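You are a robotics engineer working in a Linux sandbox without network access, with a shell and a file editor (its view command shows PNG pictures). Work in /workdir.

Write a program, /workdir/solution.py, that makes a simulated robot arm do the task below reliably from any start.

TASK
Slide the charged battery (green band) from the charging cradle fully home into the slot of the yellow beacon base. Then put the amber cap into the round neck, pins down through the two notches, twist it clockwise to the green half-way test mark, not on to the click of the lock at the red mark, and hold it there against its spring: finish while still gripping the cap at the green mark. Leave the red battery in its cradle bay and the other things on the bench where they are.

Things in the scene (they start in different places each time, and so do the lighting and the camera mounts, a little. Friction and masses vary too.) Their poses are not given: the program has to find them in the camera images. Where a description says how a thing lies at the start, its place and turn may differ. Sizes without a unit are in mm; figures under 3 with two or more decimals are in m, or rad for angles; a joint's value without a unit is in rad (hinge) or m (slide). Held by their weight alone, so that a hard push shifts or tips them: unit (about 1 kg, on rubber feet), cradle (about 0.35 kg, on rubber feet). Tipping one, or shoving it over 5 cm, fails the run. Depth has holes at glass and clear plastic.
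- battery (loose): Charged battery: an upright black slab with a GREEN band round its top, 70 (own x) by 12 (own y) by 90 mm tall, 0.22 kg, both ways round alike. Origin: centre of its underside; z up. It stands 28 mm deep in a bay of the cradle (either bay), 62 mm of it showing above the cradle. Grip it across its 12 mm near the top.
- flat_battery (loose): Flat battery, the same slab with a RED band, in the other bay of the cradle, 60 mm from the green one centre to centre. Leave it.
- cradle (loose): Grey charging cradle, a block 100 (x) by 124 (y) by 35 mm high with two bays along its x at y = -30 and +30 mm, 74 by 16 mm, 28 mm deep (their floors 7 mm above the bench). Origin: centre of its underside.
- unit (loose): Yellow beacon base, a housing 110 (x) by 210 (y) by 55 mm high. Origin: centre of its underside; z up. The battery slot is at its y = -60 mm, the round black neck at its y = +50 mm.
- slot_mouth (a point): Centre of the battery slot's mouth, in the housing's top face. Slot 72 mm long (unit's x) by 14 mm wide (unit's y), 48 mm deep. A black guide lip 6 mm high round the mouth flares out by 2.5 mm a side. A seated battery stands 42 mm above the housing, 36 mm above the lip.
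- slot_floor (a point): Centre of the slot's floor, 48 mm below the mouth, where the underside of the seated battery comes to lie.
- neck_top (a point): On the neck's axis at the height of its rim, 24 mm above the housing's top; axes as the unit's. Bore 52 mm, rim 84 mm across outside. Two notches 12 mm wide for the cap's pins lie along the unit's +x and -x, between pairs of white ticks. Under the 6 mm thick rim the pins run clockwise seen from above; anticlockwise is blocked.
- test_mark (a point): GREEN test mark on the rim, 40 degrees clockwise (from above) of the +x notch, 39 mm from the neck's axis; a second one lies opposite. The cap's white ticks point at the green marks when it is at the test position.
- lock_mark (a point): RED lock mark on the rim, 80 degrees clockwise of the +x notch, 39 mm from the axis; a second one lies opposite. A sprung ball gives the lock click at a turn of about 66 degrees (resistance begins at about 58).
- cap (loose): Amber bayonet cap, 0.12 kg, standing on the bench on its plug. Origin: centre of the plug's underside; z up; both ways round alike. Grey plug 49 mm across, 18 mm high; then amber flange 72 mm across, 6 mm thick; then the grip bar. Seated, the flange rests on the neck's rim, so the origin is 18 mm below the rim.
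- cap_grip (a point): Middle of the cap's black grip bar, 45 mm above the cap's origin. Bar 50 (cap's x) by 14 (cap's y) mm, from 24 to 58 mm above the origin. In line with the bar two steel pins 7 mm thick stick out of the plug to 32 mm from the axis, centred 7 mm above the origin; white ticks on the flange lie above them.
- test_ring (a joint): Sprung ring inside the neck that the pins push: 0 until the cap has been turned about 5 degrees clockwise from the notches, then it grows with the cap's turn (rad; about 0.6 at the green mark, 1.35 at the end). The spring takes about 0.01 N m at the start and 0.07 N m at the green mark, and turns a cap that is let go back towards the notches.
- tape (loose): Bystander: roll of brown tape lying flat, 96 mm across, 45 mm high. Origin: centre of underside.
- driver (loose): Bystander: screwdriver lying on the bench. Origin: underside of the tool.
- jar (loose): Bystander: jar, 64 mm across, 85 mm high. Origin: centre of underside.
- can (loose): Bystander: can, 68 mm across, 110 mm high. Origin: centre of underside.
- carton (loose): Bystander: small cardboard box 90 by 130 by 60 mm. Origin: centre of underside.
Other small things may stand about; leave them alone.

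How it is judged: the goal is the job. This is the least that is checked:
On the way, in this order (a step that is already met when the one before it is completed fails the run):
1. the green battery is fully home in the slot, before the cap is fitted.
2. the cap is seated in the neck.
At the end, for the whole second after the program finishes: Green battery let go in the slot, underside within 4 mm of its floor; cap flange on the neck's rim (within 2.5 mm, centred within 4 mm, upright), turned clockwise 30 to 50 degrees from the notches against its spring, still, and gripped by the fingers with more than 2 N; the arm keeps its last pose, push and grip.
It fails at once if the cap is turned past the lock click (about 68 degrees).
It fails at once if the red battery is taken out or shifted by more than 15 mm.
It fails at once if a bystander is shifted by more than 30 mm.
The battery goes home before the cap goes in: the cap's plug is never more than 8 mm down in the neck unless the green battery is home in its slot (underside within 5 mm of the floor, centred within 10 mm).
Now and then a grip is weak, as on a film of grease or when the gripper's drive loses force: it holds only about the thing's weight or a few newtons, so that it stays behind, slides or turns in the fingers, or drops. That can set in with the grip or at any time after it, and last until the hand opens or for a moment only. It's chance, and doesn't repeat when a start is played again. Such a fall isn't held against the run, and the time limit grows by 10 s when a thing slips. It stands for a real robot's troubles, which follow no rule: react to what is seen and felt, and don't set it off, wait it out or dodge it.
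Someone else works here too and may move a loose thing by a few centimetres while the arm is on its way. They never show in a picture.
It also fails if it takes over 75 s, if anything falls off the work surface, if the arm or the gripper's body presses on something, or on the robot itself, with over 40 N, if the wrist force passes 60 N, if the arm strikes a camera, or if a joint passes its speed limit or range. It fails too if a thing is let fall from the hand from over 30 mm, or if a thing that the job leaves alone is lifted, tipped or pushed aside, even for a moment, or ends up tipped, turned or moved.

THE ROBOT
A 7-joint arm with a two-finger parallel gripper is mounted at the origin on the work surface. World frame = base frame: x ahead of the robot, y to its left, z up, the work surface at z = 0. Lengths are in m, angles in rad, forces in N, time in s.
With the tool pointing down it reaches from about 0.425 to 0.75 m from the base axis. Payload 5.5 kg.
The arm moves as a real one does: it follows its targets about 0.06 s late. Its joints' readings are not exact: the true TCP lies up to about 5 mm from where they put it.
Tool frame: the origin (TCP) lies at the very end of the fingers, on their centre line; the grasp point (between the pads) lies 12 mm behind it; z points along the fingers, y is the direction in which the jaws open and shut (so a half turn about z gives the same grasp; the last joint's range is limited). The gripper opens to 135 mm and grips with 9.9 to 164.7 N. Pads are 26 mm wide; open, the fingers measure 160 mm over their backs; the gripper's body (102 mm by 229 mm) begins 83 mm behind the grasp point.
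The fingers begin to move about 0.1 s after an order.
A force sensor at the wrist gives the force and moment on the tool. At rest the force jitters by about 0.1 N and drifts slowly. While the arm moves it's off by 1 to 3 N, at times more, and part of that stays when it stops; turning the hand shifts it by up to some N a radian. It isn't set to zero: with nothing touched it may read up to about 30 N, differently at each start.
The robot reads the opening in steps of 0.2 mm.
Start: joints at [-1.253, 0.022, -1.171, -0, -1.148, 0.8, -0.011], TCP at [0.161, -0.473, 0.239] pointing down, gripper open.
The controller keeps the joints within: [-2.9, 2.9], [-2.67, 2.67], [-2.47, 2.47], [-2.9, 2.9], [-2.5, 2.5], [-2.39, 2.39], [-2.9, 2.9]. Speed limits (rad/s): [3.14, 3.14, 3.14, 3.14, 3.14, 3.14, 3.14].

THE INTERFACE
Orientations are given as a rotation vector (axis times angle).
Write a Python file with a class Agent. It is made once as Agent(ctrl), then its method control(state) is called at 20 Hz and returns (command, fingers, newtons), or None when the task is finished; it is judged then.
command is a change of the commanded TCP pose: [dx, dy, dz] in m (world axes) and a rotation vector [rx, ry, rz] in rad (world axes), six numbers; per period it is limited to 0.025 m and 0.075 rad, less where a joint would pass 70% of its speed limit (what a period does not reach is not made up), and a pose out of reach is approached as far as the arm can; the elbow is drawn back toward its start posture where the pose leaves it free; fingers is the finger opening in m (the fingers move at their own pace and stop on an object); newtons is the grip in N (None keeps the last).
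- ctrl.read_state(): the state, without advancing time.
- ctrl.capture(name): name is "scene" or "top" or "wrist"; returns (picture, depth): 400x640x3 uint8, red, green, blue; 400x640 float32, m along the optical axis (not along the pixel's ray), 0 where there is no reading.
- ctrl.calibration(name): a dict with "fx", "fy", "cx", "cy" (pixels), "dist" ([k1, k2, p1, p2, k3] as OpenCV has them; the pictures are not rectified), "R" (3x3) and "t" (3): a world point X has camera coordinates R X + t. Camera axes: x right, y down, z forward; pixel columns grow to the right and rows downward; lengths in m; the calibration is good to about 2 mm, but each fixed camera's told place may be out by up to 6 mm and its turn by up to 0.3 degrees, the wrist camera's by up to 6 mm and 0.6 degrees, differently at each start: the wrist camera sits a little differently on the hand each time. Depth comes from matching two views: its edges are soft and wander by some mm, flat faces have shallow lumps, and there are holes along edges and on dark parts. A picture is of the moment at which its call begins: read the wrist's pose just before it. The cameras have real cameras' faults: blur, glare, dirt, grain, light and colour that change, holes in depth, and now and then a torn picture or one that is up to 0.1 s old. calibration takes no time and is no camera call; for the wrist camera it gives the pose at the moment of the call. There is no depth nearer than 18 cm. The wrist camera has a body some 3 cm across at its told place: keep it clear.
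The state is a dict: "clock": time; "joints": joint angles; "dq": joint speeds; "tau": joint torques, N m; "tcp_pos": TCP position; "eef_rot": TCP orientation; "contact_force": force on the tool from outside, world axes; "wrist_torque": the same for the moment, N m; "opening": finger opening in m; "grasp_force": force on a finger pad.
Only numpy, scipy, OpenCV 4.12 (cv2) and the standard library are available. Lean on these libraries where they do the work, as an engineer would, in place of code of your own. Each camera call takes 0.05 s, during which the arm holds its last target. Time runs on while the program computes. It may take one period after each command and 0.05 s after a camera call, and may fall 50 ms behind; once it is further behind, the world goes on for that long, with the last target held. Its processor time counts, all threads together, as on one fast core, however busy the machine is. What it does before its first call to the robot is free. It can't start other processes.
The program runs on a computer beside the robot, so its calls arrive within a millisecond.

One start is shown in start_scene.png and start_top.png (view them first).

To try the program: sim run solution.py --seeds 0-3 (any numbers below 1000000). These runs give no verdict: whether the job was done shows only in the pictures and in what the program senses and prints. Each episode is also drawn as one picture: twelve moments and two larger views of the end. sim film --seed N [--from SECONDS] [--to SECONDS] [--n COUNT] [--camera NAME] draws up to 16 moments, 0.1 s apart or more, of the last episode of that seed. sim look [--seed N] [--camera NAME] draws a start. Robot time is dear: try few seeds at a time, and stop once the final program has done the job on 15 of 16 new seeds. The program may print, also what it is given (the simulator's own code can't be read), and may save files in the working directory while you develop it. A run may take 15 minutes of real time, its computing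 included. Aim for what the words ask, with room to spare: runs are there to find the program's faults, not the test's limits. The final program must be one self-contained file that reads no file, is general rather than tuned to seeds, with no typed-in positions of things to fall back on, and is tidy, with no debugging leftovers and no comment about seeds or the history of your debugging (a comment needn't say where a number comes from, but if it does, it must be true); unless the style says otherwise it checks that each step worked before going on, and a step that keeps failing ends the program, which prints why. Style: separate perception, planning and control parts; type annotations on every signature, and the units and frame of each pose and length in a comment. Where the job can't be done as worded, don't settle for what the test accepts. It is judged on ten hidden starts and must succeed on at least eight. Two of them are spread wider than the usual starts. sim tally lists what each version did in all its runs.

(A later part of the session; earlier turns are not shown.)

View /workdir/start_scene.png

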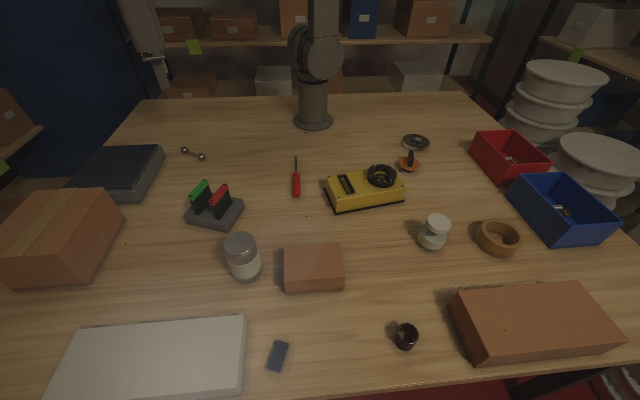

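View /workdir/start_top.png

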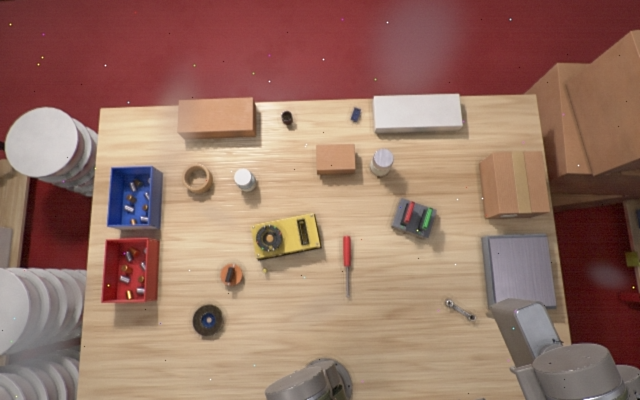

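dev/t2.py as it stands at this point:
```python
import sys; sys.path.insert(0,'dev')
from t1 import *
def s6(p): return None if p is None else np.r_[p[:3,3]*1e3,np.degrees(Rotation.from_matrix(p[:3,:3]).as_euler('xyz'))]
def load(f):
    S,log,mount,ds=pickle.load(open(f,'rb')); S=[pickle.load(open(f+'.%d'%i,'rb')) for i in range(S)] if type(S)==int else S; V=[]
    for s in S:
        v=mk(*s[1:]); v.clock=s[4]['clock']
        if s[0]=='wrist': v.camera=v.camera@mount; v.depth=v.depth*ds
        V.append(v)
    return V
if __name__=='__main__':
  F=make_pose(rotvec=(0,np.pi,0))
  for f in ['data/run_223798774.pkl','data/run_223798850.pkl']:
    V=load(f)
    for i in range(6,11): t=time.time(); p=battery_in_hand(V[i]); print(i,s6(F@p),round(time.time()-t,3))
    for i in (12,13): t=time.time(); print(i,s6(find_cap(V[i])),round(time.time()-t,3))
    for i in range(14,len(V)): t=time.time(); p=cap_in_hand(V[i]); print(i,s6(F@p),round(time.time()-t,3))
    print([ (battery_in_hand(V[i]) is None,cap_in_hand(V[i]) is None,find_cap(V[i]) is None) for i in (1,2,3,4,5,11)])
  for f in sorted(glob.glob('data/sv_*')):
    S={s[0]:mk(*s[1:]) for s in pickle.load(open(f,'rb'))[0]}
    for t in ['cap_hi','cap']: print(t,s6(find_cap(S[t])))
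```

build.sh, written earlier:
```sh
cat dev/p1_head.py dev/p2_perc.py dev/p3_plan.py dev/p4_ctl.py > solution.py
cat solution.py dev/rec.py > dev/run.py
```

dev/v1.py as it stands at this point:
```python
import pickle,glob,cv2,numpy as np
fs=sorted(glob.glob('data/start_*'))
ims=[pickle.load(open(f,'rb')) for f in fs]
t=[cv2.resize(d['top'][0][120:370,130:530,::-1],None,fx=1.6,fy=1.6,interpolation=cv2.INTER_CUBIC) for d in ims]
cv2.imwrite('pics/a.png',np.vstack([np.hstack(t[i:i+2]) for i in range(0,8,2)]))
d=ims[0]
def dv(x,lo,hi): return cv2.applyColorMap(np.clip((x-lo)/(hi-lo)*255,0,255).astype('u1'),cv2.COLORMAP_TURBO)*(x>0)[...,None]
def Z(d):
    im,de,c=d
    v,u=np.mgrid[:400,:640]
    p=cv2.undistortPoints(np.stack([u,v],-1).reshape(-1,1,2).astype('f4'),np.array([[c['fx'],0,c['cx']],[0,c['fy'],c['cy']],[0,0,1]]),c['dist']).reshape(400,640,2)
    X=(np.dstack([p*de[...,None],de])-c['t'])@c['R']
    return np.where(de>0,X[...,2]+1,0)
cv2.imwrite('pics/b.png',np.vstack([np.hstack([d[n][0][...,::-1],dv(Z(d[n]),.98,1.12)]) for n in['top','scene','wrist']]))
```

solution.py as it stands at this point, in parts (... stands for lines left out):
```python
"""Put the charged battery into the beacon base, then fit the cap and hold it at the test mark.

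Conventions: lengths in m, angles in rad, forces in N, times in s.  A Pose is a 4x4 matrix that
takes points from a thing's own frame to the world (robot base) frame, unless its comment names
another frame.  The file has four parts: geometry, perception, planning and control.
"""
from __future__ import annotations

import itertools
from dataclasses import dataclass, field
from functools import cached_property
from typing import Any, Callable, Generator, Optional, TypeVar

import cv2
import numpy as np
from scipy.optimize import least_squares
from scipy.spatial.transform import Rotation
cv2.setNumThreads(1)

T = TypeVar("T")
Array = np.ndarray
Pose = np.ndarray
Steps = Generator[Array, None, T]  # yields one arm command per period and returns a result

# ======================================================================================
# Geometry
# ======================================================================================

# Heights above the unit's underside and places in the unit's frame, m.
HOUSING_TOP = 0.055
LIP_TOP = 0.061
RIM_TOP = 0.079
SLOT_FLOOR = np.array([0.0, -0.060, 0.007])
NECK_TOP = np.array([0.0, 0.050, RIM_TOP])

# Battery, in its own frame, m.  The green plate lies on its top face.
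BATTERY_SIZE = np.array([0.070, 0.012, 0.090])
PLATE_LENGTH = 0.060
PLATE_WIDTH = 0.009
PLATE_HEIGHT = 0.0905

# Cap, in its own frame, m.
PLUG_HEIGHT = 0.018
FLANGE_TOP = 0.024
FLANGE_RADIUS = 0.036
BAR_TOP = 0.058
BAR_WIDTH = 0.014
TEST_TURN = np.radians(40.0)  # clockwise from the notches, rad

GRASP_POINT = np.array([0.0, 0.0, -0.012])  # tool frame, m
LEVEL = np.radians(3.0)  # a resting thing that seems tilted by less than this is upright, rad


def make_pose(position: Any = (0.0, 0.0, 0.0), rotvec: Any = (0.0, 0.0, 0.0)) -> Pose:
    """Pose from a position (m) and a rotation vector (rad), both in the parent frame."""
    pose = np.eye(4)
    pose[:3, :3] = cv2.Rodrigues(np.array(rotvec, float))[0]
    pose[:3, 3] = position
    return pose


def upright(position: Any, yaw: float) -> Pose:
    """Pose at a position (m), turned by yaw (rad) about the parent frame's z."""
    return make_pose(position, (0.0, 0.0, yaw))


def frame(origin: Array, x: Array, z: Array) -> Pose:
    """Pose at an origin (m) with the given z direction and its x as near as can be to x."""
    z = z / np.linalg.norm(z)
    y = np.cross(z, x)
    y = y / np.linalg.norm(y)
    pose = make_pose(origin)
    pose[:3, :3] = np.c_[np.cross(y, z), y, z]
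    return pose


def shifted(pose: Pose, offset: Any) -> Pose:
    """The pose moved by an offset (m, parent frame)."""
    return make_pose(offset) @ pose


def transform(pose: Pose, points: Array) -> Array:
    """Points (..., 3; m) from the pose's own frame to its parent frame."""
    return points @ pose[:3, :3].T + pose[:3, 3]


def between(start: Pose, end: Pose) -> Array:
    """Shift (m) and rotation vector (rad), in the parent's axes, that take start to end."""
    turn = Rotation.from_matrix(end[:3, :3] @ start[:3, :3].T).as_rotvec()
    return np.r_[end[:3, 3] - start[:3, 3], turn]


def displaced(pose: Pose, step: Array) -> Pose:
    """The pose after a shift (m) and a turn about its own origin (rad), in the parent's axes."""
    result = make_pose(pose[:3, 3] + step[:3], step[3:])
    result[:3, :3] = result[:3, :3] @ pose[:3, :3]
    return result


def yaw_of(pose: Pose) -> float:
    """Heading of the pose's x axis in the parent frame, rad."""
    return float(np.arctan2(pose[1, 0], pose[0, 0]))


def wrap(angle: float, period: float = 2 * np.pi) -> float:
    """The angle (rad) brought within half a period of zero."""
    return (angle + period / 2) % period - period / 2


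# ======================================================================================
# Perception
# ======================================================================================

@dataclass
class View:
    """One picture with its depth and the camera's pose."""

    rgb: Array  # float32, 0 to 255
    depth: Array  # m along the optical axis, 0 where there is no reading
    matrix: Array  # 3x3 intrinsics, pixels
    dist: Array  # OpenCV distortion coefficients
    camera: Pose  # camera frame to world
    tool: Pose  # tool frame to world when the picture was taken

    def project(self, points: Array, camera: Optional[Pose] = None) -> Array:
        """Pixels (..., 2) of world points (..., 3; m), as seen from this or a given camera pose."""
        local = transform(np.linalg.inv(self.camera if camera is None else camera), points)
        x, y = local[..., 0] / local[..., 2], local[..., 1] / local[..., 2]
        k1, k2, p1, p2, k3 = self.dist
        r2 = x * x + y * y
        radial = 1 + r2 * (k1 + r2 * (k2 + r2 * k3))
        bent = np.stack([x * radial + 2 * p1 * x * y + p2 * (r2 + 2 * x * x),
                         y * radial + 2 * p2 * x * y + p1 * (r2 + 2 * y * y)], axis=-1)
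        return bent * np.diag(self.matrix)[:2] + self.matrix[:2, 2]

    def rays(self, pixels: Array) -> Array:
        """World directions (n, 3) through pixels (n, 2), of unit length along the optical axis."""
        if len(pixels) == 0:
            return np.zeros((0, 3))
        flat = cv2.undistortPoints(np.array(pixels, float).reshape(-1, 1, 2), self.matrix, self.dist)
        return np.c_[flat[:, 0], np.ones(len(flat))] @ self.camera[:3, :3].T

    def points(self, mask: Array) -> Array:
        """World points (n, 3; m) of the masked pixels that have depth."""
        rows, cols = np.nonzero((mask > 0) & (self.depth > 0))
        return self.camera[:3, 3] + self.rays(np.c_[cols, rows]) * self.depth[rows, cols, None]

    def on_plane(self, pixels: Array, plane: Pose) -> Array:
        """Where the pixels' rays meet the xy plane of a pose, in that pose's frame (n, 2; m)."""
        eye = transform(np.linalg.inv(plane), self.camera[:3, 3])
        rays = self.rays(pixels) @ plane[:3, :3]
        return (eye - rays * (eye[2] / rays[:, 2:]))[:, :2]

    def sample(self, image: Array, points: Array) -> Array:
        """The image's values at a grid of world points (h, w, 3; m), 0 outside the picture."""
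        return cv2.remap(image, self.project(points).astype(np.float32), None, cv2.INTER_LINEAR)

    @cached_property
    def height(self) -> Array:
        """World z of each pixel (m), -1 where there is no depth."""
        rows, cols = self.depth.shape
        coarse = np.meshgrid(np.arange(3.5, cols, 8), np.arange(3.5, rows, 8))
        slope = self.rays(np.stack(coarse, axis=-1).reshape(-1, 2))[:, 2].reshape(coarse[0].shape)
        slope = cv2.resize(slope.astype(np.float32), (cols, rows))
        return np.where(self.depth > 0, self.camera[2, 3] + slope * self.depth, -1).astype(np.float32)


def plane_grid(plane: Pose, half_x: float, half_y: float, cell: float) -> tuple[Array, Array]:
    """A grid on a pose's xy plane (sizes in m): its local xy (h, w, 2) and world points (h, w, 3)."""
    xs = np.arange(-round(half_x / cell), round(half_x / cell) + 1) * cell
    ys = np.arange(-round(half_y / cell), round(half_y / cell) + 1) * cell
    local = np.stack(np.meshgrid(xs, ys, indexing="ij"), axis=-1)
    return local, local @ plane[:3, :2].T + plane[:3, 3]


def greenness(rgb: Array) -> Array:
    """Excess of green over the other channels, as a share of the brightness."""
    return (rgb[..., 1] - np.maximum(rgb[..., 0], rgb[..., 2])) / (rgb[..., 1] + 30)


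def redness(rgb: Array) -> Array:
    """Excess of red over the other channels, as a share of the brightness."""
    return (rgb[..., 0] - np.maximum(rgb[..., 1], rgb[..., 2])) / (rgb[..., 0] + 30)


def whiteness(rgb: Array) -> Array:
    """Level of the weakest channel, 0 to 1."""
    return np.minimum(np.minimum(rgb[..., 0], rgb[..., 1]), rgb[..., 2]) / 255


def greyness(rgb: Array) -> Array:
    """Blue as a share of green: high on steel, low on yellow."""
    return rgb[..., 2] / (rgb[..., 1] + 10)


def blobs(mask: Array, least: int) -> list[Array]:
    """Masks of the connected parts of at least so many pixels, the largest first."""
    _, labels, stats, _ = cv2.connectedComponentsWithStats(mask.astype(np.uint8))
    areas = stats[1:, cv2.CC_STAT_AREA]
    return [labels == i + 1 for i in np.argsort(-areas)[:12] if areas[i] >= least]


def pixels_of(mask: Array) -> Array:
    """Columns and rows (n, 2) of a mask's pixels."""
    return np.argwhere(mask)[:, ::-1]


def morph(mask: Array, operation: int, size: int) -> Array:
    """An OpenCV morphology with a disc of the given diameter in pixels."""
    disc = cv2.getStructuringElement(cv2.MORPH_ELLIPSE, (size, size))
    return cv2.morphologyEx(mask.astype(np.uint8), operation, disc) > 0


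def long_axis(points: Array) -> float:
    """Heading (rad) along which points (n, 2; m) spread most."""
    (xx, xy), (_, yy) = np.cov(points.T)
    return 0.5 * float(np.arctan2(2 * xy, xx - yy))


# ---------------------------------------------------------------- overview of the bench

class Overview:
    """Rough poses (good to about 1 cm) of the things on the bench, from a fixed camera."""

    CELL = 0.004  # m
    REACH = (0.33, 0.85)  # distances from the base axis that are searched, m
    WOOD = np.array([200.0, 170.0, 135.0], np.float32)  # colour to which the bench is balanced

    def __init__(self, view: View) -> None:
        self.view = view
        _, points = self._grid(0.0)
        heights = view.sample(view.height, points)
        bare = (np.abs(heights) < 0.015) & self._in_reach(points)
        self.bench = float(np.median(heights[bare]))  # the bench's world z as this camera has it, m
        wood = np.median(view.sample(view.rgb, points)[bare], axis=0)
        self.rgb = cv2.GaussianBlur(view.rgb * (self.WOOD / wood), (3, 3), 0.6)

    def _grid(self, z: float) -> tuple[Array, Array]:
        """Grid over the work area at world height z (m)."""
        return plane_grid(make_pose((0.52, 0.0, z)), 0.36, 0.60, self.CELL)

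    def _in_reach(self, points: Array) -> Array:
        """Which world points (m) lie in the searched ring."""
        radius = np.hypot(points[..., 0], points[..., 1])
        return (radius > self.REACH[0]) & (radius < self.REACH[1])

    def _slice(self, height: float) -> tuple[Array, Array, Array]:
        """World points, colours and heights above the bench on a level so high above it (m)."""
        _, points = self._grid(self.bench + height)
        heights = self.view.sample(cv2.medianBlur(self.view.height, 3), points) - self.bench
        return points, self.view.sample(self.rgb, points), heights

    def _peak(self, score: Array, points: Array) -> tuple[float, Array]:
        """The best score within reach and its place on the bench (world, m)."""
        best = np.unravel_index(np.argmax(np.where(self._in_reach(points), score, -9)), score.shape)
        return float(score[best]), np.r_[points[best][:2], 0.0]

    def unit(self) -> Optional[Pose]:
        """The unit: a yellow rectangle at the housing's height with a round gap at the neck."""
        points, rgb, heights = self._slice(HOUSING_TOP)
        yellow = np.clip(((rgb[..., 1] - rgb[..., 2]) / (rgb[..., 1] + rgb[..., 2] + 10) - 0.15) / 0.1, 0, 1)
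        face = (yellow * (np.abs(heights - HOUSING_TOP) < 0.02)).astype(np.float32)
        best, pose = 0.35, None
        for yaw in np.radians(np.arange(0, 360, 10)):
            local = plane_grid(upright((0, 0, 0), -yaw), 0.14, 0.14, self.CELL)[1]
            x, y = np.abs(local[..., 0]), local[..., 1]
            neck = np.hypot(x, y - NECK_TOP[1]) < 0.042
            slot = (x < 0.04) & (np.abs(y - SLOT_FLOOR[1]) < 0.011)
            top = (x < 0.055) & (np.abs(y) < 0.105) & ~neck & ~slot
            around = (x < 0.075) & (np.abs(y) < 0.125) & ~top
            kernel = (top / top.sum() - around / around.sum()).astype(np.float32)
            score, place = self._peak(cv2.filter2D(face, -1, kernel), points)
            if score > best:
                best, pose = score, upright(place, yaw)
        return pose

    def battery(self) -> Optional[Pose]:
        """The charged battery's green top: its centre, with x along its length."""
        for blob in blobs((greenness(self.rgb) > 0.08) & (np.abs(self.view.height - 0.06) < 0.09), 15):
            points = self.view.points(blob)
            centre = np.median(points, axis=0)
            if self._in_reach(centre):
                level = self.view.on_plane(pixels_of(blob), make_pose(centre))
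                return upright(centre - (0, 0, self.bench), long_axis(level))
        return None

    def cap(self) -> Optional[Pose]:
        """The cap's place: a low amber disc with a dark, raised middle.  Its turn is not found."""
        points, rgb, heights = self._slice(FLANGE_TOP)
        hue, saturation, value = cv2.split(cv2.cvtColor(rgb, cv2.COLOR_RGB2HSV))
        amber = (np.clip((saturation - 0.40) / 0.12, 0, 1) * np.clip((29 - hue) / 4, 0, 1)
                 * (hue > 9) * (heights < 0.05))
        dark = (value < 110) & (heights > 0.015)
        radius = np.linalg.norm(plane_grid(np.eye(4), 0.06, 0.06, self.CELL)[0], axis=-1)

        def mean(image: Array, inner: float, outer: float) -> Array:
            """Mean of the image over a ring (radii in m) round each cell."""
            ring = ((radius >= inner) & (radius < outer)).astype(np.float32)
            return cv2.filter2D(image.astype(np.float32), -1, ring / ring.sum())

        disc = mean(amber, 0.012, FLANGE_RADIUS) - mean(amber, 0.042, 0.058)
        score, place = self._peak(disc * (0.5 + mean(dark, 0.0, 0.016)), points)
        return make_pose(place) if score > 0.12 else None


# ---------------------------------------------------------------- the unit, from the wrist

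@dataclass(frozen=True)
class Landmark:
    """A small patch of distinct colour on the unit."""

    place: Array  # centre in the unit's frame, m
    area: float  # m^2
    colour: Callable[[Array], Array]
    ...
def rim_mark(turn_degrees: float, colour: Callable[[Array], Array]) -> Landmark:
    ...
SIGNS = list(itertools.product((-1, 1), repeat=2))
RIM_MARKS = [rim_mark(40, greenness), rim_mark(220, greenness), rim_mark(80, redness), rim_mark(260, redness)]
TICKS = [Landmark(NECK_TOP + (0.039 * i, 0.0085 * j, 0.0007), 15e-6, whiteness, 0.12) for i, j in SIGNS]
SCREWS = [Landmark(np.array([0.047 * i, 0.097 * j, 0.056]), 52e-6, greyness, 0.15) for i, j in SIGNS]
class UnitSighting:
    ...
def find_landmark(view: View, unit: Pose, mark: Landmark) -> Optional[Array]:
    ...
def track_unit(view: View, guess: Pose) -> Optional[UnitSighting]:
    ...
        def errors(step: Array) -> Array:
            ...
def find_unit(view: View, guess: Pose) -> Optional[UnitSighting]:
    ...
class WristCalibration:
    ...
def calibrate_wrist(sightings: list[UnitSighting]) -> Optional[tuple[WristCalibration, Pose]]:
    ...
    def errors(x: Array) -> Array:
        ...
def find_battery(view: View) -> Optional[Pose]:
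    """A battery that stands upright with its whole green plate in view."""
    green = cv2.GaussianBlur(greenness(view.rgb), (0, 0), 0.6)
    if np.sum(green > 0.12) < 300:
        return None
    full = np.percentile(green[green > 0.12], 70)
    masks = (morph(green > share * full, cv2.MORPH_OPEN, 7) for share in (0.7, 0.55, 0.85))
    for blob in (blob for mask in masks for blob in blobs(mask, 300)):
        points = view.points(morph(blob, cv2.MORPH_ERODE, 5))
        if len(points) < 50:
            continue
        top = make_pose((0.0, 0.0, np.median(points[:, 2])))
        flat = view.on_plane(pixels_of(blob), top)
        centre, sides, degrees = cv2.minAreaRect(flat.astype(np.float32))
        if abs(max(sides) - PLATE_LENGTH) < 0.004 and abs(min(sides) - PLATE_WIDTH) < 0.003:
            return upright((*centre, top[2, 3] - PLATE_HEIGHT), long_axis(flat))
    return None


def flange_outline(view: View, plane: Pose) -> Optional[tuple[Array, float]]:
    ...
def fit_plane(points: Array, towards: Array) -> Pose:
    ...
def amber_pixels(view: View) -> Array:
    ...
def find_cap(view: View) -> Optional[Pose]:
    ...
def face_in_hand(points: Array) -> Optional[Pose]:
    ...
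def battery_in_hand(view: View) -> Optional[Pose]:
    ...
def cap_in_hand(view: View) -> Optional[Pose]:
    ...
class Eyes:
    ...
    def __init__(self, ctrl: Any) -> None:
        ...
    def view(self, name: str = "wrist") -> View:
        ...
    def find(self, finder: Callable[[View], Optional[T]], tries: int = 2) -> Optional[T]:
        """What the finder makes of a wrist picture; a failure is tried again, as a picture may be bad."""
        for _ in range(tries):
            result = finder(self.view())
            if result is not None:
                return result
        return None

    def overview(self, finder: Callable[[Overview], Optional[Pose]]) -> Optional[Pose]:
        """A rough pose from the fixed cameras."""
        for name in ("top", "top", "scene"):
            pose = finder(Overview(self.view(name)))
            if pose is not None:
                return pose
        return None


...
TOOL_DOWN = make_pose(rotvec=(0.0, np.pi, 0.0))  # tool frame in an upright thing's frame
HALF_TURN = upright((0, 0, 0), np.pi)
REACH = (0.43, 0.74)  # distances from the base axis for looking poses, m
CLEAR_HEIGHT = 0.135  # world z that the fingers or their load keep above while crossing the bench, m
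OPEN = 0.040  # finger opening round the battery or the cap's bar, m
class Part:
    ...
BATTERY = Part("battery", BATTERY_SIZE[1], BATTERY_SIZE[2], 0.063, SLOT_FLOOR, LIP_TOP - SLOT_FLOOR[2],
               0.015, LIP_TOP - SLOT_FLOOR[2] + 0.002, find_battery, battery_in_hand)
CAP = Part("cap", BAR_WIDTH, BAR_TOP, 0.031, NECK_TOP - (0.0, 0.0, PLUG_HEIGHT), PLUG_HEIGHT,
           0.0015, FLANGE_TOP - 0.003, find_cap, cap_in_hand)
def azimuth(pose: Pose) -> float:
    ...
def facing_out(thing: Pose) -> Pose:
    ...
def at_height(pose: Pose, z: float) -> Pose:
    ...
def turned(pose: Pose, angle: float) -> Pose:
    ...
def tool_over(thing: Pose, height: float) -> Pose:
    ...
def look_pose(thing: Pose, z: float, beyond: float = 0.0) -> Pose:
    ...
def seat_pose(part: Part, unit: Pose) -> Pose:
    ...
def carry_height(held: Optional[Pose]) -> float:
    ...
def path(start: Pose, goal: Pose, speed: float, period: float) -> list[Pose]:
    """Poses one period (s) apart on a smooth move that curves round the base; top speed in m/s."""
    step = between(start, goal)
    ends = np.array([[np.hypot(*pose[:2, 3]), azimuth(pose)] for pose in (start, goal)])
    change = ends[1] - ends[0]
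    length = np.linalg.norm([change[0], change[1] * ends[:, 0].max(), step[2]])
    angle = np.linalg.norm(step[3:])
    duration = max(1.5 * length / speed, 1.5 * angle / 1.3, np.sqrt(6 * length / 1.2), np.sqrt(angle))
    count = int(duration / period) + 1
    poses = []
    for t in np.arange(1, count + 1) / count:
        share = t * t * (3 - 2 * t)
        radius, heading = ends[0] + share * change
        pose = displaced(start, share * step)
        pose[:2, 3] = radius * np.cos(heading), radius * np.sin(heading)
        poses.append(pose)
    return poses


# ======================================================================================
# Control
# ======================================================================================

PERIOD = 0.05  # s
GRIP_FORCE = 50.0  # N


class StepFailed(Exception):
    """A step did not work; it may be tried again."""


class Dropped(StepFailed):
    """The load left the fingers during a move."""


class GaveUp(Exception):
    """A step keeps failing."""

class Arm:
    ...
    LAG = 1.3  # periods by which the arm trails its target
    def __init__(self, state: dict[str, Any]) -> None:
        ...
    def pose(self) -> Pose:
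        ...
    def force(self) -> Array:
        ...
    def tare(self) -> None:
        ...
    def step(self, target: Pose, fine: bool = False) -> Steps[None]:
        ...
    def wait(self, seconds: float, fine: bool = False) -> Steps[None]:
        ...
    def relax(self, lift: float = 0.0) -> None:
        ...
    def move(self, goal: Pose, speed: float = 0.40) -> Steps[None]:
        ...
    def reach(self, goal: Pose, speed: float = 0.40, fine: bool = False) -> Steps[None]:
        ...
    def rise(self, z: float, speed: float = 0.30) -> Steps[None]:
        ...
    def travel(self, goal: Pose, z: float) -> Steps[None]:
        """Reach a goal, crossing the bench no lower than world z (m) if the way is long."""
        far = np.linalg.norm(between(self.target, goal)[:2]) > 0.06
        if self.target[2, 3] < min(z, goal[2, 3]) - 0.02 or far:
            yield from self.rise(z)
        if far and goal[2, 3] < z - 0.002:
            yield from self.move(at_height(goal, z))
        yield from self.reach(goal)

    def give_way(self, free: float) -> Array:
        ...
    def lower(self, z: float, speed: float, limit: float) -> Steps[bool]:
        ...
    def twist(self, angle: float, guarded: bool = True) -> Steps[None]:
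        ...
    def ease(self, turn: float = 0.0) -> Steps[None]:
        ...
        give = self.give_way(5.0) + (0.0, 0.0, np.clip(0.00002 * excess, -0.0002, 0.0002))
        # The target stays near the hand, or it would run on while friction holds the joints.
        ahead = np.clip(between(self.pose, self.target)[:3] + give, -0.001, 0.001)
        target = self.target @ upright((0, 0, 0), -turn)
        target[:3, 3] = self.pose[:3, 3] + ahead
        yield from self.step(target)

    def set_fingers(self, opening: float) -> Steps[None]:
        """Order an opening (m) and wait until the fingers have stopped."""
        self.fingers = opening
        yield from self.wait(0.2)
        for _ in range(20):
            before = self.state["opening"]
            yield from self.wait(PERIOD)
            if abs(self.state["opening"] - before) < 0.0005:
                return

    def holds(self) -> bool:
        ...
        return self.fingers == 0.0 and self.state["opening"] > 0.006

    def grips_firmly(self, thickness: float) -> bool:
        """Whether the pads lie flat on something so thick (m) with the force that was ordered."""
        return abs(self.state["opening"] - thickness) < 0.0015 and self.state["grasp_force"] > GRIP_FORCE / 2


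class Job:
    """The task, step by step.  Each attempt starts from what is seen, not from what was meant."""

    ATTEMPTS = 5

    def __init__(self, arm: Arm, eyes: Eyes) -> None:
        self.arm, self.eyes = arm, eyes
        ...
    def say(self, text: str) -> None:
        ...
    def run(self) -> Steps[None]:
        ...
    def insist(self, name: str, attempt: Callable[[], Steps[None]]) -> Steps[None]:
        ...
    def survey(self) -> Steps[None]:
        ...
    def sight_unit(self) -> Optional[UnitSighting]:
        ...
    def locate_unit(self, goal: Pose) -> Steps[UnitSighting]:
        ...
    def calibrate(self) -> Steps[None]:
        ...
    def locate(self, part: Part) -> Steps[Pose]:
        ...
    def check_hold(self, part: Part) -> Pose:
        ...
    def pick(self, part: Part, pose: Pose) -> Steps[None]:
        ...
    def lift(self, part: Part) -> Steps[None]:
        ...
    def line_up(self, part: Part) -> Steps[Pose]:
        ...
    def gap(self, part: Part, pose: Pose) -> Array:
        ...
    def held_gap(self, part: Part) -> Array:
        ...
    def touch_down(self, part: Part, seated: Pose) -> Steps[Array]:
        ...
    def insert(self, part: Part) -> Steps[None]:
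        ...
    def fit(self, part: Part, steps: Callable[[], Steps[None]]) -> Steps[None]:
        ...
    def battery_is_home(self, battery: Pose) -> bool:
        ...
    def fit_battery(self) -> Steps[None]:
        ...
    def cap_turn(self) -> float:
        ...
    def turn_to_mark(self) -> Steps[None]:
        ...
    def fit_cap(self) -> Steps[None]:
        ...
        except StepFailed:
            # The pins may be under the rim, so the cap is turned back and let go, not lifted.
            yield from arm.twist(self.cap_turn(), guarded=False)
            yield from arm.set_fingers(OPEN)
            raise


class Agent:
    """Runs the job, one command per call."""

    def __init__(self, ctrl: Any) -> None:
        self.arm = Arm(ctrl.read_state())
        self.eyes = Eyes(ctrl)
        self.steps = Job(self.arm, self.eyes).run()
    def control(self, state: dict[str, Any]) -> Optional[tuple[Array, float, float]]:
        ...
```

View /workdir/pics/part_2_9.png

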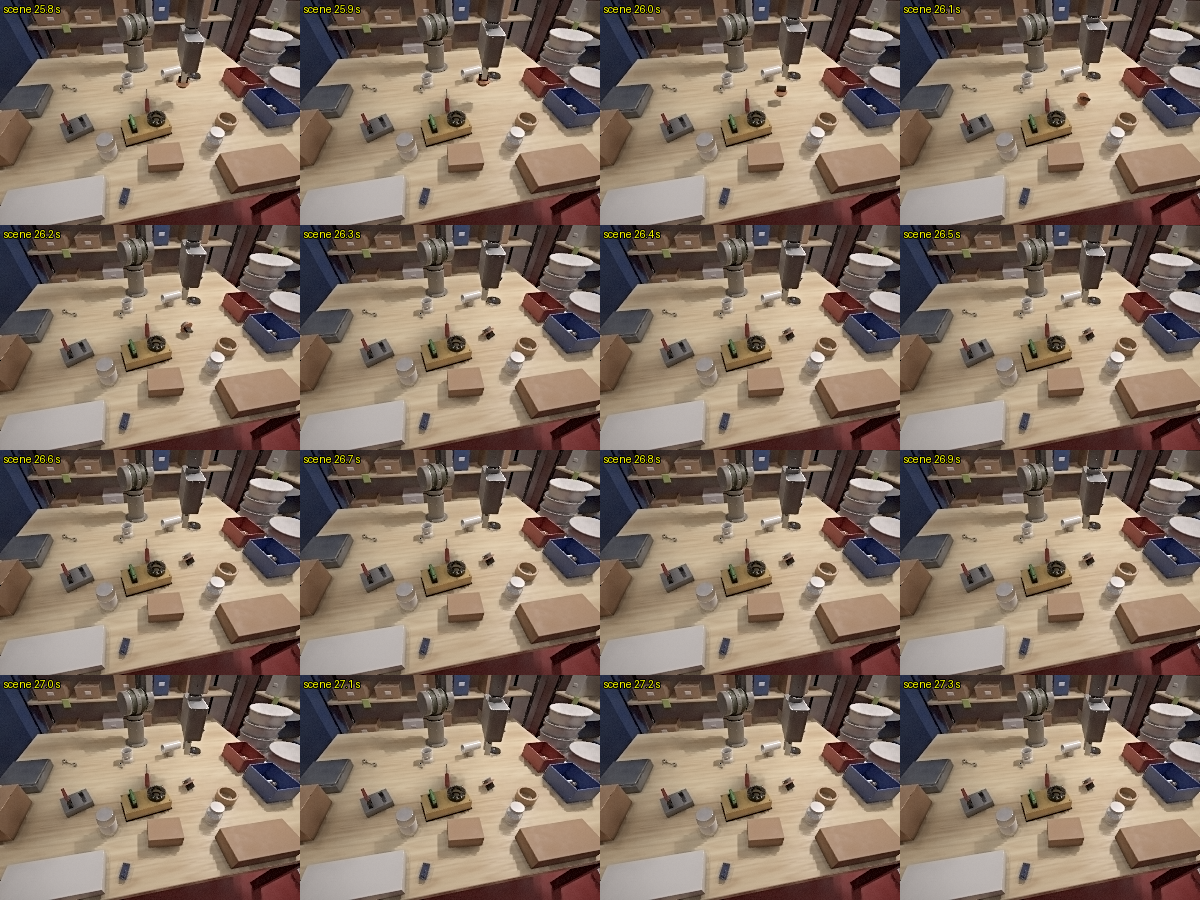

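```bash
cd /workdir; python3 - <<'E'
exec(open('dev/ed.py').read())
# ---- perception: ruled-out places
cut(P2,'''    def __init__(self, view: View) -> None:''','''        _, points = self._grid(0.0)''','''    def __init__(self, view: View, ruled_out: list[Array]) -> None:
        """ruled_out: world points (m) round which a closer look has found nothing."""
        self.view, self.ruled_out = view, ruled_out
''')
cut(P2,'    def _in_reach(','    def _slice','''    def _searched(self, points: Array) -> Array:
        """Which world points (m) lie in the searched ring and are not ruled out."""
        radius = np.hypot(points[..., 0], points[..., 1])
        searched = (radius > self.REACH[0]) & (radius < self.REACH[1])
        for place in self.ruled_out:
            searched = searched & (np.linalg.norm(points[..., :2] - place[:2], axis=-1) > 0.06)
        return searched

''')
s=open(P2).read().replace('_in_reach','_searched').replace('The best score within reach and','The best score in the searched area and'); open(P2,'w').write(s)
cut(P2,'    def overview(',None,'''    def overview(self, finder: Callable[[Overview], Optional[Pose]], ruled_out: list[Array]) -> Optional[Pose]:
        """A rough pose from the fixed cameras, away from the given world points (m)."""
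        for name in ("top", "top", "scene"):
            pose = finder(Overview(self.view(name), ruled_out))
            if pose is not None:
                return pose
        return None


''')
sub(P2,'''            points = self.view.points(blob)
            centre = np.median(points, axis=0)
''','''            centre = np.median(self.view.points(blob), axis=0)
''')
sub(P2,'''        if len(points) < 50:
            continue''','''        if len(points) < 50:
            continue''')
open(P3,'w').write('''# ======================================================================================
# Planning
# ======================================================================================

TOOL_DOWN = make_pose(rotvec=(0.0, np.pi, 0.0))  # tool frame in an upright thing's frame
HALF_TURN = upright((0, 0, 0), np.pi)
LOOK_REACH = (0.43, 0.74)  # distances from the base axis for looking poses, m
LOAD_CLEARANCE = 0.130  # world z that a load keeps above while it crosses the bench, m
TRAVEL_HEIGHT = 0.150  # world z of the empty hand's TCP while it crosses the bench, m
SEARCH_HEIGHT = 0.280  # world z of the TCP for a wide view, m
MOST_TILT = np.radians(25.0)  # of a part that can be gripped with the hand clear of the bench, rad
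OPEN = 0.040  # finger opening round the battery or the cap's bar, m


@dataclass(frozen=True)
class Part:
    """A thing that is picked up and fitted, with the ways of seeing it."""

    name: str
    thickness: float  # between the pads, m
    top: float  # above its origin, m
    grip_height: float  # of the TCP above its origin, m
    seat: Array  # its origin when fitted, in the unit's frame, m
    entry_depth: float  # from the first possible touch down to the seat, m
    seated_gap: float  # the most by which the hand may stop short of the seat, m
    least_tcp_height: float  # above the seat, so that the fingers clear the unit, m
    from_afar: Callable[[Overview], Optional[Pose]]
    from_above: Callable[[View], Optional[Pose]]
    in_hand: Callable[[View], Optional[Pose]]


BATTERY = Part(name="battery", thickness=BATTERY_THICKNESS, top=BATTERY_HEIGHT, grip_height=0.063,
               seat=SLOT_FLOOR, entry_depth=LIP_TOP - SLOT_FLOOR[2], seated_gap=0.015,
               least_tcp_height=LIP_TOP - SLOT_FLOOR[2] + 0.002,
               from_afar=Overview.battery, from_above=find_battery, in_hand=battery_in_hand)
CAP = Part(name="cap", thickness=BAR_WIDTH, top=BAR_TOP, grip_height=0.031,
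           seat=NECK_TOP - (0.0, 0.0, PLUG_HEIGHT), entry_depth=PLUG_HEIGHT, seated_gap=0.0015,
           least_tcp_height=PLUG_HEIGHT + 0.003,
           from_afar=Overview.cap, from_above=find_cap, in_hand=cap_in_hand)


def azimuth(pose: Pose) -> float:
    """Direction of the pose's origin from the base axis, rad."""
    return float(np.arctan2(pose[1, 3], pose[0, 3]))


def wrist_turn(tool: Pose) -> float:
    """How far a tool pose that points down has the last joint from its middle, rad."""
    return wrap(yaw_of(tool @ TOOL_DOWN) - azimuth(tool))


def handy_side(thing: Pose, hand: Pose) -> Pose:
    """Of a symmetric thing's two alike poses, the one that keeps the last joint near its middle.

    A near tie goes to the one that is closer to the hand's present pose.
    """
    def effort(pose: Pose) -> float:
        """The last joint's distance from its middle and a share of its way there, rad."""
        turn = wrist_turn(pose @ TOOL_DOWN)
        return abs(turn) + 0.25 * abs(turn - wrist_turn(hand))

    return min(thing, thing @ HALF_TURN, key=effort)


def at_height(pose: Pose, z: float) -> Pose:
    """The pose moved straight up or down to a world z (m)."""
    return shifted(pose, (0.0, 0.0, z - pose[2, 3]))


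def turned(pose: Pose, angle: float) -> Pose:
    """The pose turned anticlockwise (rad, seen from above) about its own origin."""
    return displaced(pose, np.array([0.0, 0.0, 0.0, 0.0, 0.0, angle]))


def tool_over(thing: Pose, height: float, hand: Pose) -> Pose:
    """Tool pose on a thing's axis, so high above its origin (m), with the jaws along its y."""
    return handy_side(thing, hand) @ make_pose((0.0, 0.0, height)) @ TOOL_DOWN


def look_pose(thing: Pose, z: float, beyond: float, hand: Pose) -> Pose:
    """Tool pose pointing down at world z (m), so far beyond a thing (m) as seen from the camera."""
    level = handy_side(upright((*thing[:2, 3], z), yaw_of(thing)), hand)
    pose = level @ make_pose((beyond, 0.0, 0.0)) @ TOOL_DOWN
    radius = np.hypot(*pose[:2, 3])
    pose[:2, 3] *= np.clip(radius, *LOOK_REACH) / radius
    return pose


def calibration_poses(unit: Pose, hand: Pose) -> list[Pose]:
    """Tool poses over the unit that differ only in the last joint."""
    middle = look_pose(unit @ make_pose((0.0, 0.015, 0.0)), 0.18, 0.015, hand)
    return [turned(middle, turn) for turn in (-0.7, 0.0, 0.7)]


def seat_pose(part: Part, unit: Pose) -> Pose:
    """Pose of the part when it is fitted in the unit (the cap: before it is turned)."""
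    return unit @ make_pose(part.seat)


def seating_tool(part: Part, unit: Pose, held: Pose, hand: Pose) -> Pose:
    """Tool pose that seats a part which has the given pose in the tool frame."""
    return handy_side(seat_pose(part, unit), hand) @ np.linalg.inv(held)


def unit_views(part: Part, unit: Pose, z: float, hand: Pose) -> list[Pose]:
    """Tool poses at world z (m) or higher for sighting the unit past a held part, the handiest first."""
    neck = unit @ make_pose(NECK_TOP)
    return [look_pose(seat_pose(part, unit), z, 0.0, hand), look_pose(neck, z, 0.05, hand),
            look_pose(neck, SEARCH_HEIGHT, 0.07, hand)]


def better_aim(seated: Pose, miss: Array, force: Array) -> Pose:
    """A seating tool pose shifted against the miss that was seen (m) and along the push that was felt (N).

    Both are in the world's axes.
    """
    return shifted(seated, (*(np.clip(0.0002 * force[:2], -0.0008, 0.0008) - 0.7 * miss[:2]), 0.0))


def path(start: Pose, goal: Pose, speed: float, period: float) -> list[Pose]:
    """Tool poses one period (s) apart on a smooth move that curves round the base; top speed in m/s."""
    turn_speed, acceleration = 1.3, 1.2  # rad/s, m/s^2
    ends = np.array([[np.hypot(*pose[:2, 3]), azimuth(pose)] for pose in (start, goal)])
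    change = ends[1] - ends[0]
    spin = change[1] + wrist_turn(goal) - wrist_turn(start)  # the way round that the last joint allows
    rest = between(turned(start, spin), goal)
    length = np.linalg.norm([change[0], change[1] * ends[:, 0].max(), rest[2]])
    angle = np.hypot(spin, np.linalg.norm(rest[3:]))
    duration = max(1.5 * length / speed, 1.5 * angle / turn_speed, np.sqrt(6 * length / acceleration),
                   np.sqrt(angle))
    count = int(duration / period) + 1
    poses = []
    for t in np.arange(1, count + 1) / count:
        share = t * t * (3 - 2 * t)
        radius, heading = ends[0] + share * change
        pose = displaced(turned(start, share * spin), share * rest)
        pose[:2, 3] = radius * np.cos(heading), radius * np.sin(heading)
        poses.append(pose)
    return poses


''')
sub(P1,'BATTERY_SIZE = np.array([0.070, 0.012, 0.090])','BATTERY_THICKNESS = 0.012\nBATTERY_HEIGHT = 0.090')
sub(P1,'The file has four parts: geometry, perception, planning and control.','The parts of the file: geometry, perception, planning, control, and the job.')
cut(P4,'class Job:','class Agent:','''# ======================================================================================
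# The job
# ======================================================================================

class Job:
    """The task, step by step.  Each attempt starts from what is seen, not from what was meant."""

    ATTEMPTS = 5

    def __init__(self, arm: Arm, eyes: Eyes) -> None:
        self.arm, self.eyes = arm, eyes
        self.unit = np.eye(4)  # latest estimate of the unit's pose
        self.places: dict[str, Pose] = {}  # where each part was last seen or lost

    def say(self, text: str) -> None:
        """Print a line of progress."""
        print(f"{self.arm.state['clock']:5.1f} s  {text}")

    def run(self) -> Steps[None]:
        """The whole job."""
        try:
            yield from self.insist("survey", self.survey)
            yield from self.insist("camera calibration", self.calibrate)
            yield from self.insist("battery", partial(self.handle, BATTERY, self.fit_battery))
            self.say("the battery is home")
            yield from self.insist("cap", partial(self.handle, CAP, self.fit_cap))
            self.say(f"holding the cap {np.degrees(self.cap_turn()):.0f} degrees from the notches")
        except GaveUp as reason:
            self.say(f"giving up: {reason}")

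    def insist(self, name: str, attempt: Callable[[], Steps[None]]) -> Steps[None]:
        """Repeat an attempt until it works, a few times at most."""
        for _ in range(self.ATTEMPTS):
            try:
                yield from attempt()
                return
            except StepFailed as reason:
                self.say(f"{name}: {reason}")
        raise GaveUp(f"the {name} step failed {self.ATTEMPTS} times")

    # ------------------------------------------------------------ finding things

    def survey(self) -> Steps[None]:
        """Find everything roughly while the arm is still out of the way."""
        yield from self.arm.wait(PERIOD)
        finders = {"unit": Overview.unit, BATTERY.name: BATTERY.from_afar, CAP.name: CAP.from_afar}
        found = {name: self.eyes.overview(finder, []) for name, finder in finders.items()}
        missing = [name for name, pose in found.items() if pose is None]
        if missing:
            raise StepFailed(f"the fixed cameras do not show the {' or the '.join(missing)}")
        self.unit = found.pop("unit")
        self.places = found

    def sight_unit(self) -> Optional[UnitSighting]:
        """Look for the unit from where the hand is, and keep its pose."""
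        sighting = self.eyes.find(partial(find_unit, guess=self.unit))
        if sighting is not None:
            self.unit = sighting.pose
        return sighting

    def locate_unit(self, views: list[Pose]) -> Steps[UnitSighting]:
        """Sight the unit from the first of some tool poses from which it shows."""
        for pose in views:
            yield from self.arm.travel(pose, pose[2, 3])
            sighting = self.sight_unit()
            if sighting is not None:
                return sighting
        raise StepFailed("the wrist camera does not find the unit")

    def calibrate(self) -> Steps[None]:
        """Find how the wrist camera sits by turning the hand over the unit."""
        self.arm.fingers = OPEN
        sightings = []
        for pose in calibration_poses(self.unit, self.arm.target):
            sightings.append((yield from self.locate_unit([pose, at_height(pose, SEARCH_HEIGHT)])))
        result = calibrate_wrist(sightings)
        if result is None:
            raise StepFailed("the views of the unit disagree")
        self.eyes.calibration, self.unit = result

    def locate(self, part: Part) -> Steps[Pose]:
        """Find a part where it was last, or else where the fixed cameras show something like it."""
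        arm = self.arm
        arm.fingers = OPEN
        place, ruled_out = self.places[part.name], []
        while place is not None and len(ruled_out) < 3:
            low = max(TRAVEL_HEIGHT, place[2, 3])
            for z in (low, SEARCH_HEIGHT):
                yield from arm.travel(look_pose(place, z, 0.015, arm.target), low)
                pose = self.eyes.find(part.from_above)
                if pose is not None:
                    self.places[part.name] = pose
                    return pose
            ruled_out.append(place[:3, 3])
            place = self.eyes.overview(part.from_afar, ruled_out)
        raise StepFailed("it is not found standing anywhere; it may have fallen over")

    def gap(self, part: Part, pose: Pose) -> Array:
        """How far a part at a pose is from its seat, m, in the world's axes."""
        return pose[:3, 3] - seat_pose(part, self.unit)[:3, 3]

    def is_seated(self, part: Part, pose: Pose) -> bool:
        """Whether a part that was just seen at a pose rests on its seat."""
        if np.linalg.norm(self.gap(part, pose)) < 0.06:
            self.sight_unit()
        gap = self.gap(part, pose)
        self.say(f"DBG seated {np.round(gap*1e3,1)}")
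        return bool(np.linalg.norm(gap[:2]) < 0.006 and abs(gap[2]) < 0.0025)

    def check_hold(self, part: Part) -> Pose:
        """The held part's pose in the tool frame, as it is now."""
        held = self.eyes.find(part.in_hand, 3) if self.arm.holds() else None
        if held is None:
            raise Dropped("it is not seen in the fingers")
        self.places[part.name] = self.arm.pose @ held
        return held

    def held_gap(self, part: Part) -> Array:
        """How far the held part is from its seat by a fresh look at both, m, in the world's axes."""
        self.sight_unit()
        return self.gap(part, self.arm.pose @ self.check_hold(part))

    # ------------------------------------------------------------ handling a part

    def handle(self, part: Part, steps: Callable[[], Steps[None]]) -> Steps[None]:
        """Run a part's steps; if it gets out of hand, note where and leave the fingers empty."""
        arm = self.arm
        try:
            yield from steps()
        except Dropped:
            self.places[part.name] = arm.pose @ TOOL_DOWN
            if arm.holds():  # it hangs askew, so it is set down before it is let go
                yield from arm.lower(part.grip_height, 0.030, 5.0)
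            yield from arm.set_fingers(max(OPEN, arm.state["opening"] + 0.02))
            raise

    def pick(self, part: Part, pose: Pose) -> Steps[None]:
        """Grip a part that was seen at a pose."""
        arm = self.arm
        if pose[2, 2] < np.cos(MOST_TILT):
            raise StepFailed("it lies on its side, where the hand cannot grip it")
        above = tool_over(pose, part.top + 0.035, arm.target)
        yield from arm.travel(above, TRAVEL_HEIGHT)
        closer = self.eyes.find(part.from_above, 3)
        if closer is None:
            raise StepFailed("it is not where it was")
        shift = between(above, tool_over(closer, part.top + 0.035, arm.target))
        if np.linalg.norm(shift[:3]) > 0.010 or np.linalg.norm(shift[3:]) > 0.2:
            raise StepFailed("it has moved")
        arm.tare()
        yield from arm.reach(tool_over(closer, part.grip_height, arm.target), 0.10, fine=True)
        between_pads = self.eyes.find(part.in_hand, 3)
        if between_pads is None or abs(between_pads[1, 3]) > 0.004:
            raise StepFailed("it is not between the pads")
        yield from arm.set_fingers(0.0)
        if not arm.grips_firmly(part.thickness):
            yield from arm.set_fingers(OPEN)
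            raise StepFailed("the grip is weak")

    def lift(self, part: Part) -> Steps[None]:
        """Lift the gripped part a little and see that it comes along; if not, put it back."""
        arm, rise = self.arm, 0.012  # m
        start, before = arm.target, self.check_hold(part)
        yield from arm.reach(shifted(start, (0.0, 0.0, rise)), 0.10)
        after = self.eyes.find(part.in_hand, 3)
        slid = rise if after is None else after[2, 3] - before[2, 3]
        if slid > 0.002 or not arm.grips_firmly(part.thickness):
            yield from arm.lower(start[2, 3] + max(slid, 0.0), 0.025, 6.0)
            yield from arm.set_fingers(OPEN)
            raise StepFailed("it slips in the fingers")

    def line_up(self, part: Part) -> Steps[Pose]:
        """Bring the held part just above its seat.  Returns the tool pose at which it is seated."""
        arm = self.arm
        z = LOAD_CLEARANCE + self.check_hold(part)[2, 3]
        yield from self.locate_unit(unit_views(part, self.unit, z, arm.target))
        for _ in range(4):
            held = self.check_hold(part)
            seated = seating_tool(part, self.unit, held, arm.target)
            above = shifted(seated, (0.0, 0.0, part.entry_depth + 0.018))
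            error = between(arm.target, above)
            self.say(f"DBG held {np.round(held[:3,3]*1e3,1)} {np.degrees(held[2,0]):.1f} err {np.round(error*1e3,1)} F {arm.state['grasp_force']:.0f}")
            if np.linalg.norm(error[:3]) < 0.004 and np.linalg.norm(error[3:]) < 0.03:
                yield from arm.move(above)
                return seated
            yield from arm.rise(above[2, 3])
            yield from arm.reach(above, 0.20)
            if self.sight_unit() is None:
                yield from self.locate_unit(unit_views(part, self.unit, z, arm.target))
        raise StepFailed("it will not stay lined up")

    def touch_down(self, part: Part, seated: Pose) -> Steps[Array]:
        """Lower the hand towards a tool pose until the part touches.  Returns the force then (N, world)."""
        arm, z = self.arm, seated[2, 3]
        lowest = seat_pose(part, self.unit)[2, 3] + part.least_tcp_height
        arm.tare()
        # World z to reach (m), speed (m/s) and force limit (N): through the mouth, down, onto the seat.
        stages = [(z + part.entry_depth - 0.008, 0.020, 8.0), (z + 0.003, 0.030, 10.0), (z - 0.004, 0.010, 6.0)]
        for depth, speed, limit in stages:
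            if (yield from arm.lower(max(depth, lowest), speed, limit)):
                break
        force = arm.force
        self.say(f"DBG stop {np.round(between(seated,arm.pose)[:3]*1e3,1)} F {np.round(arm.force,1)}")
        yield from arm.rest(0.2)
        return force

    def insert(self, part: Part) -> Steps[None]:
        """Take the held part to its seat; if it catches at the mouth, lift it and aim better."""
        arm = self.arm
        seated = yield from self.line_up(part)
        for _ in range(3):
            force = yield from self.touch_down(part, seated)
            gap = self.held_gap(part)
            self.say(f"DBG gap {np.round(gap*1e3,1)}")
            if np.linalg.norm(gap[:2]) > 0.006:
                break
            if gap[2] < part.seated_gap:
                return
            self.say(f"{part.name}: it stopped {gap[2] * 1000:.0f} mm above its seat")
            seated = at_height(better_aim(seated, gap, force), arm.pose[2, 3] - gap[2])
            yield from arm.rise(seated[2, 3] + part.entry_depth + 0.010, 0.10)
            yield from arm.reach(at_height(seated, arm.target[2, 3]), fine=True)
        raise StepFailed("it does not go in")

    # ------------------------------------------------------------ the battery

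    def fit_battery(self) -> Steps[None]:
        """Put the charged battery home in the slot and let it go."""
        if not self.arm.holds():
            battery = yield from self.locate(BATTERY)
            if self.is_seated(BATTERY, battery):
                return
            yield from self.pick(BATTERY, battery)
            yield from self.lift(BATTERY)
        yield from self.insert(BATTERY)
        yield from self.arm.set_fingers(OPEN)
        if not self.is_seated(BATTERY, (yield from self.locate(BATTERY))):
            raise StepFailed("it is not fully home")

    # ------------------------------------------------------------ the cap

    def cap_turn(self) -> float:
        """The held cap's clockwise turn from the notches, rad."""
        return wrap(yaw_of(self.unit) - yaw_of(self.arm.pose), np.pi)

    def turn_to_mark(self) -> Steps[None]:
        """Turn the seated cap to the test mark and see that it is held there."""
        arm = self.arm
        for _ in range(3):
            yield from arm.twist(self.cap_turn() - TEST_TURN)
            yield from arm.rest(0.4)
            gap = self.held_gap(CAP)
            self.say(f"DBG end gap {np.round(gap*1e3,1)} turn {np.degrees(self.cap_turn()):.1f} F {np.round(arm.force,1)} grip {arm.state['grasp_force']:.0f}")
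            yield from arm.rest(PERIOD)
            if np.linalg.norm(gap[:2]) > 0.003 or abs(gap[2]) > 0.002:
                raise StepFailed("it is not on its seat")
            if not arm.grips_firmly(CAP.thickness):
                raise StepFailed("the grip is weak")
            if abs(self.cap_turn() - TEST_TURN) < np.radians(3.0):
                return
        raise StepFailed("it does not come to the test mark")

    def fit_cap(self) -> Steps[None]:
        """Seat the cap, turn it to the test mark and hold it there."""
        arm, in_neck = self.arm, False
        if not arm.holds():
            cap = yield from self.locate(CAP)
            in_neck = self.is_seated(CAP, cap)
            yield from self.pick(CAP, cap)
            if not in_neck:
                yield from self.lift(CAP)
        if not in_neck:
            yield from self.insert(CAP)
        try:
            yield from self.turn_to_mark()
        except StepFailed:
            # The pins may be under the rim, so the cap is turned back and let go, not lifted.
            yield from arm.twist(self.cap_turn(), guarded=False)
            yield from arm.set_fingers(OPEN)
            raise


''')
sub(P4,'''    def set_fingers(''','''    def rest(self, seconds: float) -> Steps[None]:
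        """Stay in contact without building up force."""
        for _ in range(round(seconds / PERIOD)):
            yield from self.ease()

    def set_fingers(''')
sub(P1,'import cached_property','import cached_property, partial')
sub(P4,'''        if self.target[2, 3] < min(z, goal[2, 3]) - 0.02 or far:
            yield from self.rise(z)''','''        if far or self.target[2, 3] < goal[2, 3] - 0.02:
            yield from self.rise(z)''')
sub(P4,'"""Reach a goal, crossing the bench no lower than world z (m) if the way is long."""','"""Reach a goal; a long way across, or a way up, starts with a straight rise to world z (m)."""')
sub(P4,'The load left the fingers during a move.','The load is no longer held as it should be.')
E
sh dev/build.sh
cat > dev/t3.py <<'E'
import sys; sys.path.insert(0,'dev')
from t2 import *
seen=set()
T=[mk(*pickle.load(open(f,'rb'))['top'],pickle.load(open(f,'rb'))['st']) for f in sorted(glob.glob('data/start_*'))]+[mk(*pickle.load(open(f,'rb'))[1:]) for f in sorted(glob.glob('data/run_*.pkl.0'))]
old=Overview._peak; sc=[]
def pk(s,a,b): r=old(s,a,b); sc.append(r[0]); return r
Overview._peak=pk
for v in T:
    k=round(v.camera[0,3],5)
    if k in seen: continue
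    seen.add(k); o=Overview(v,[]); sc.clear(); c=o.cap(); o.ruled_out=[c[:3,3]]; o.cap(); cs=np.array(sc); o.ruled_out=[]; sc.clear(); u=o.unit(); i=int(np.argmax(sc))
    print(cs,sh(c),np.array([sc[i],sc[(i+18)%36]]),sh(u))
E
python3 dev/t3.py
```

```text
[0.51 0.3 ] [536. 336.   0.   0.] [0.71 0.42] [608.   0.   0.  10.]
[0.35 0.15] [496. 408.   0.   0.] [0.68 0.37] [524.  44.   0. -10.]
[0.28 0.18] [420. 264.   0.   0.] [0.62 0.35] [500.  84.   0. -20.]
[0.38 0.12] [408. 356.   0.   0.] [0.77 0.44] [624. 100.   0.  10.]
[0.68 0.18] [404. 312.   0.   0.] [0.68 0.43] [664. -88.   0.   0.]
[0.7  0.07] [616. 268.   0.   0.] [0.73 0.39] [460. 140.   0. -10.]
[0.83 0.12] [584. 328.   0.   0.] [0.75 0.45] [452.  16.   0. -10.]
[0.81 0.3 ] [476. 360.   0.   0.] [0.68 0.39] [580.  12.   0. -20.]
[0.88 0.16] [484. 296.   0.   0.] [0.75 0.46] [476.  76.   0.  10.]
[0.38 0.17] [452. 200.   0.   0.] [0.76 0.47] [660. -12.   0.  10.]
[0.86 0.16] [576. 180.   0.   0.] [0.74 0.46] [644.   4.   0. -10.]
[0.35 0.18] [524. 392.   0.   0.] [0.29 0.19] None
[0.89 0.06] [376. 228.   0.   0.] [0.72 0.38] [492.  36.   0.  10.]
[0.78 0.28] [484. 340.   0.   0.] [0.68 0.4 ] [508.  -8.   0. -20.]
Traceback (most recent call last):
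  File "/workdir/dev/t3.py", line 11, in <module>
    seen.add(k); o=Overview(v,[]); sc.clear(); c=o.cap(); o.ruled_out=[c[:3,3]]; o.cap(); cs=np.array(sc); o.ruled_out=[]; sc.clear(); u=o.unit(); i=int(np.argmax(sc))
                                                                       ~^^^^^^
TypeError: 'NoneType' object is not subscriptable
```

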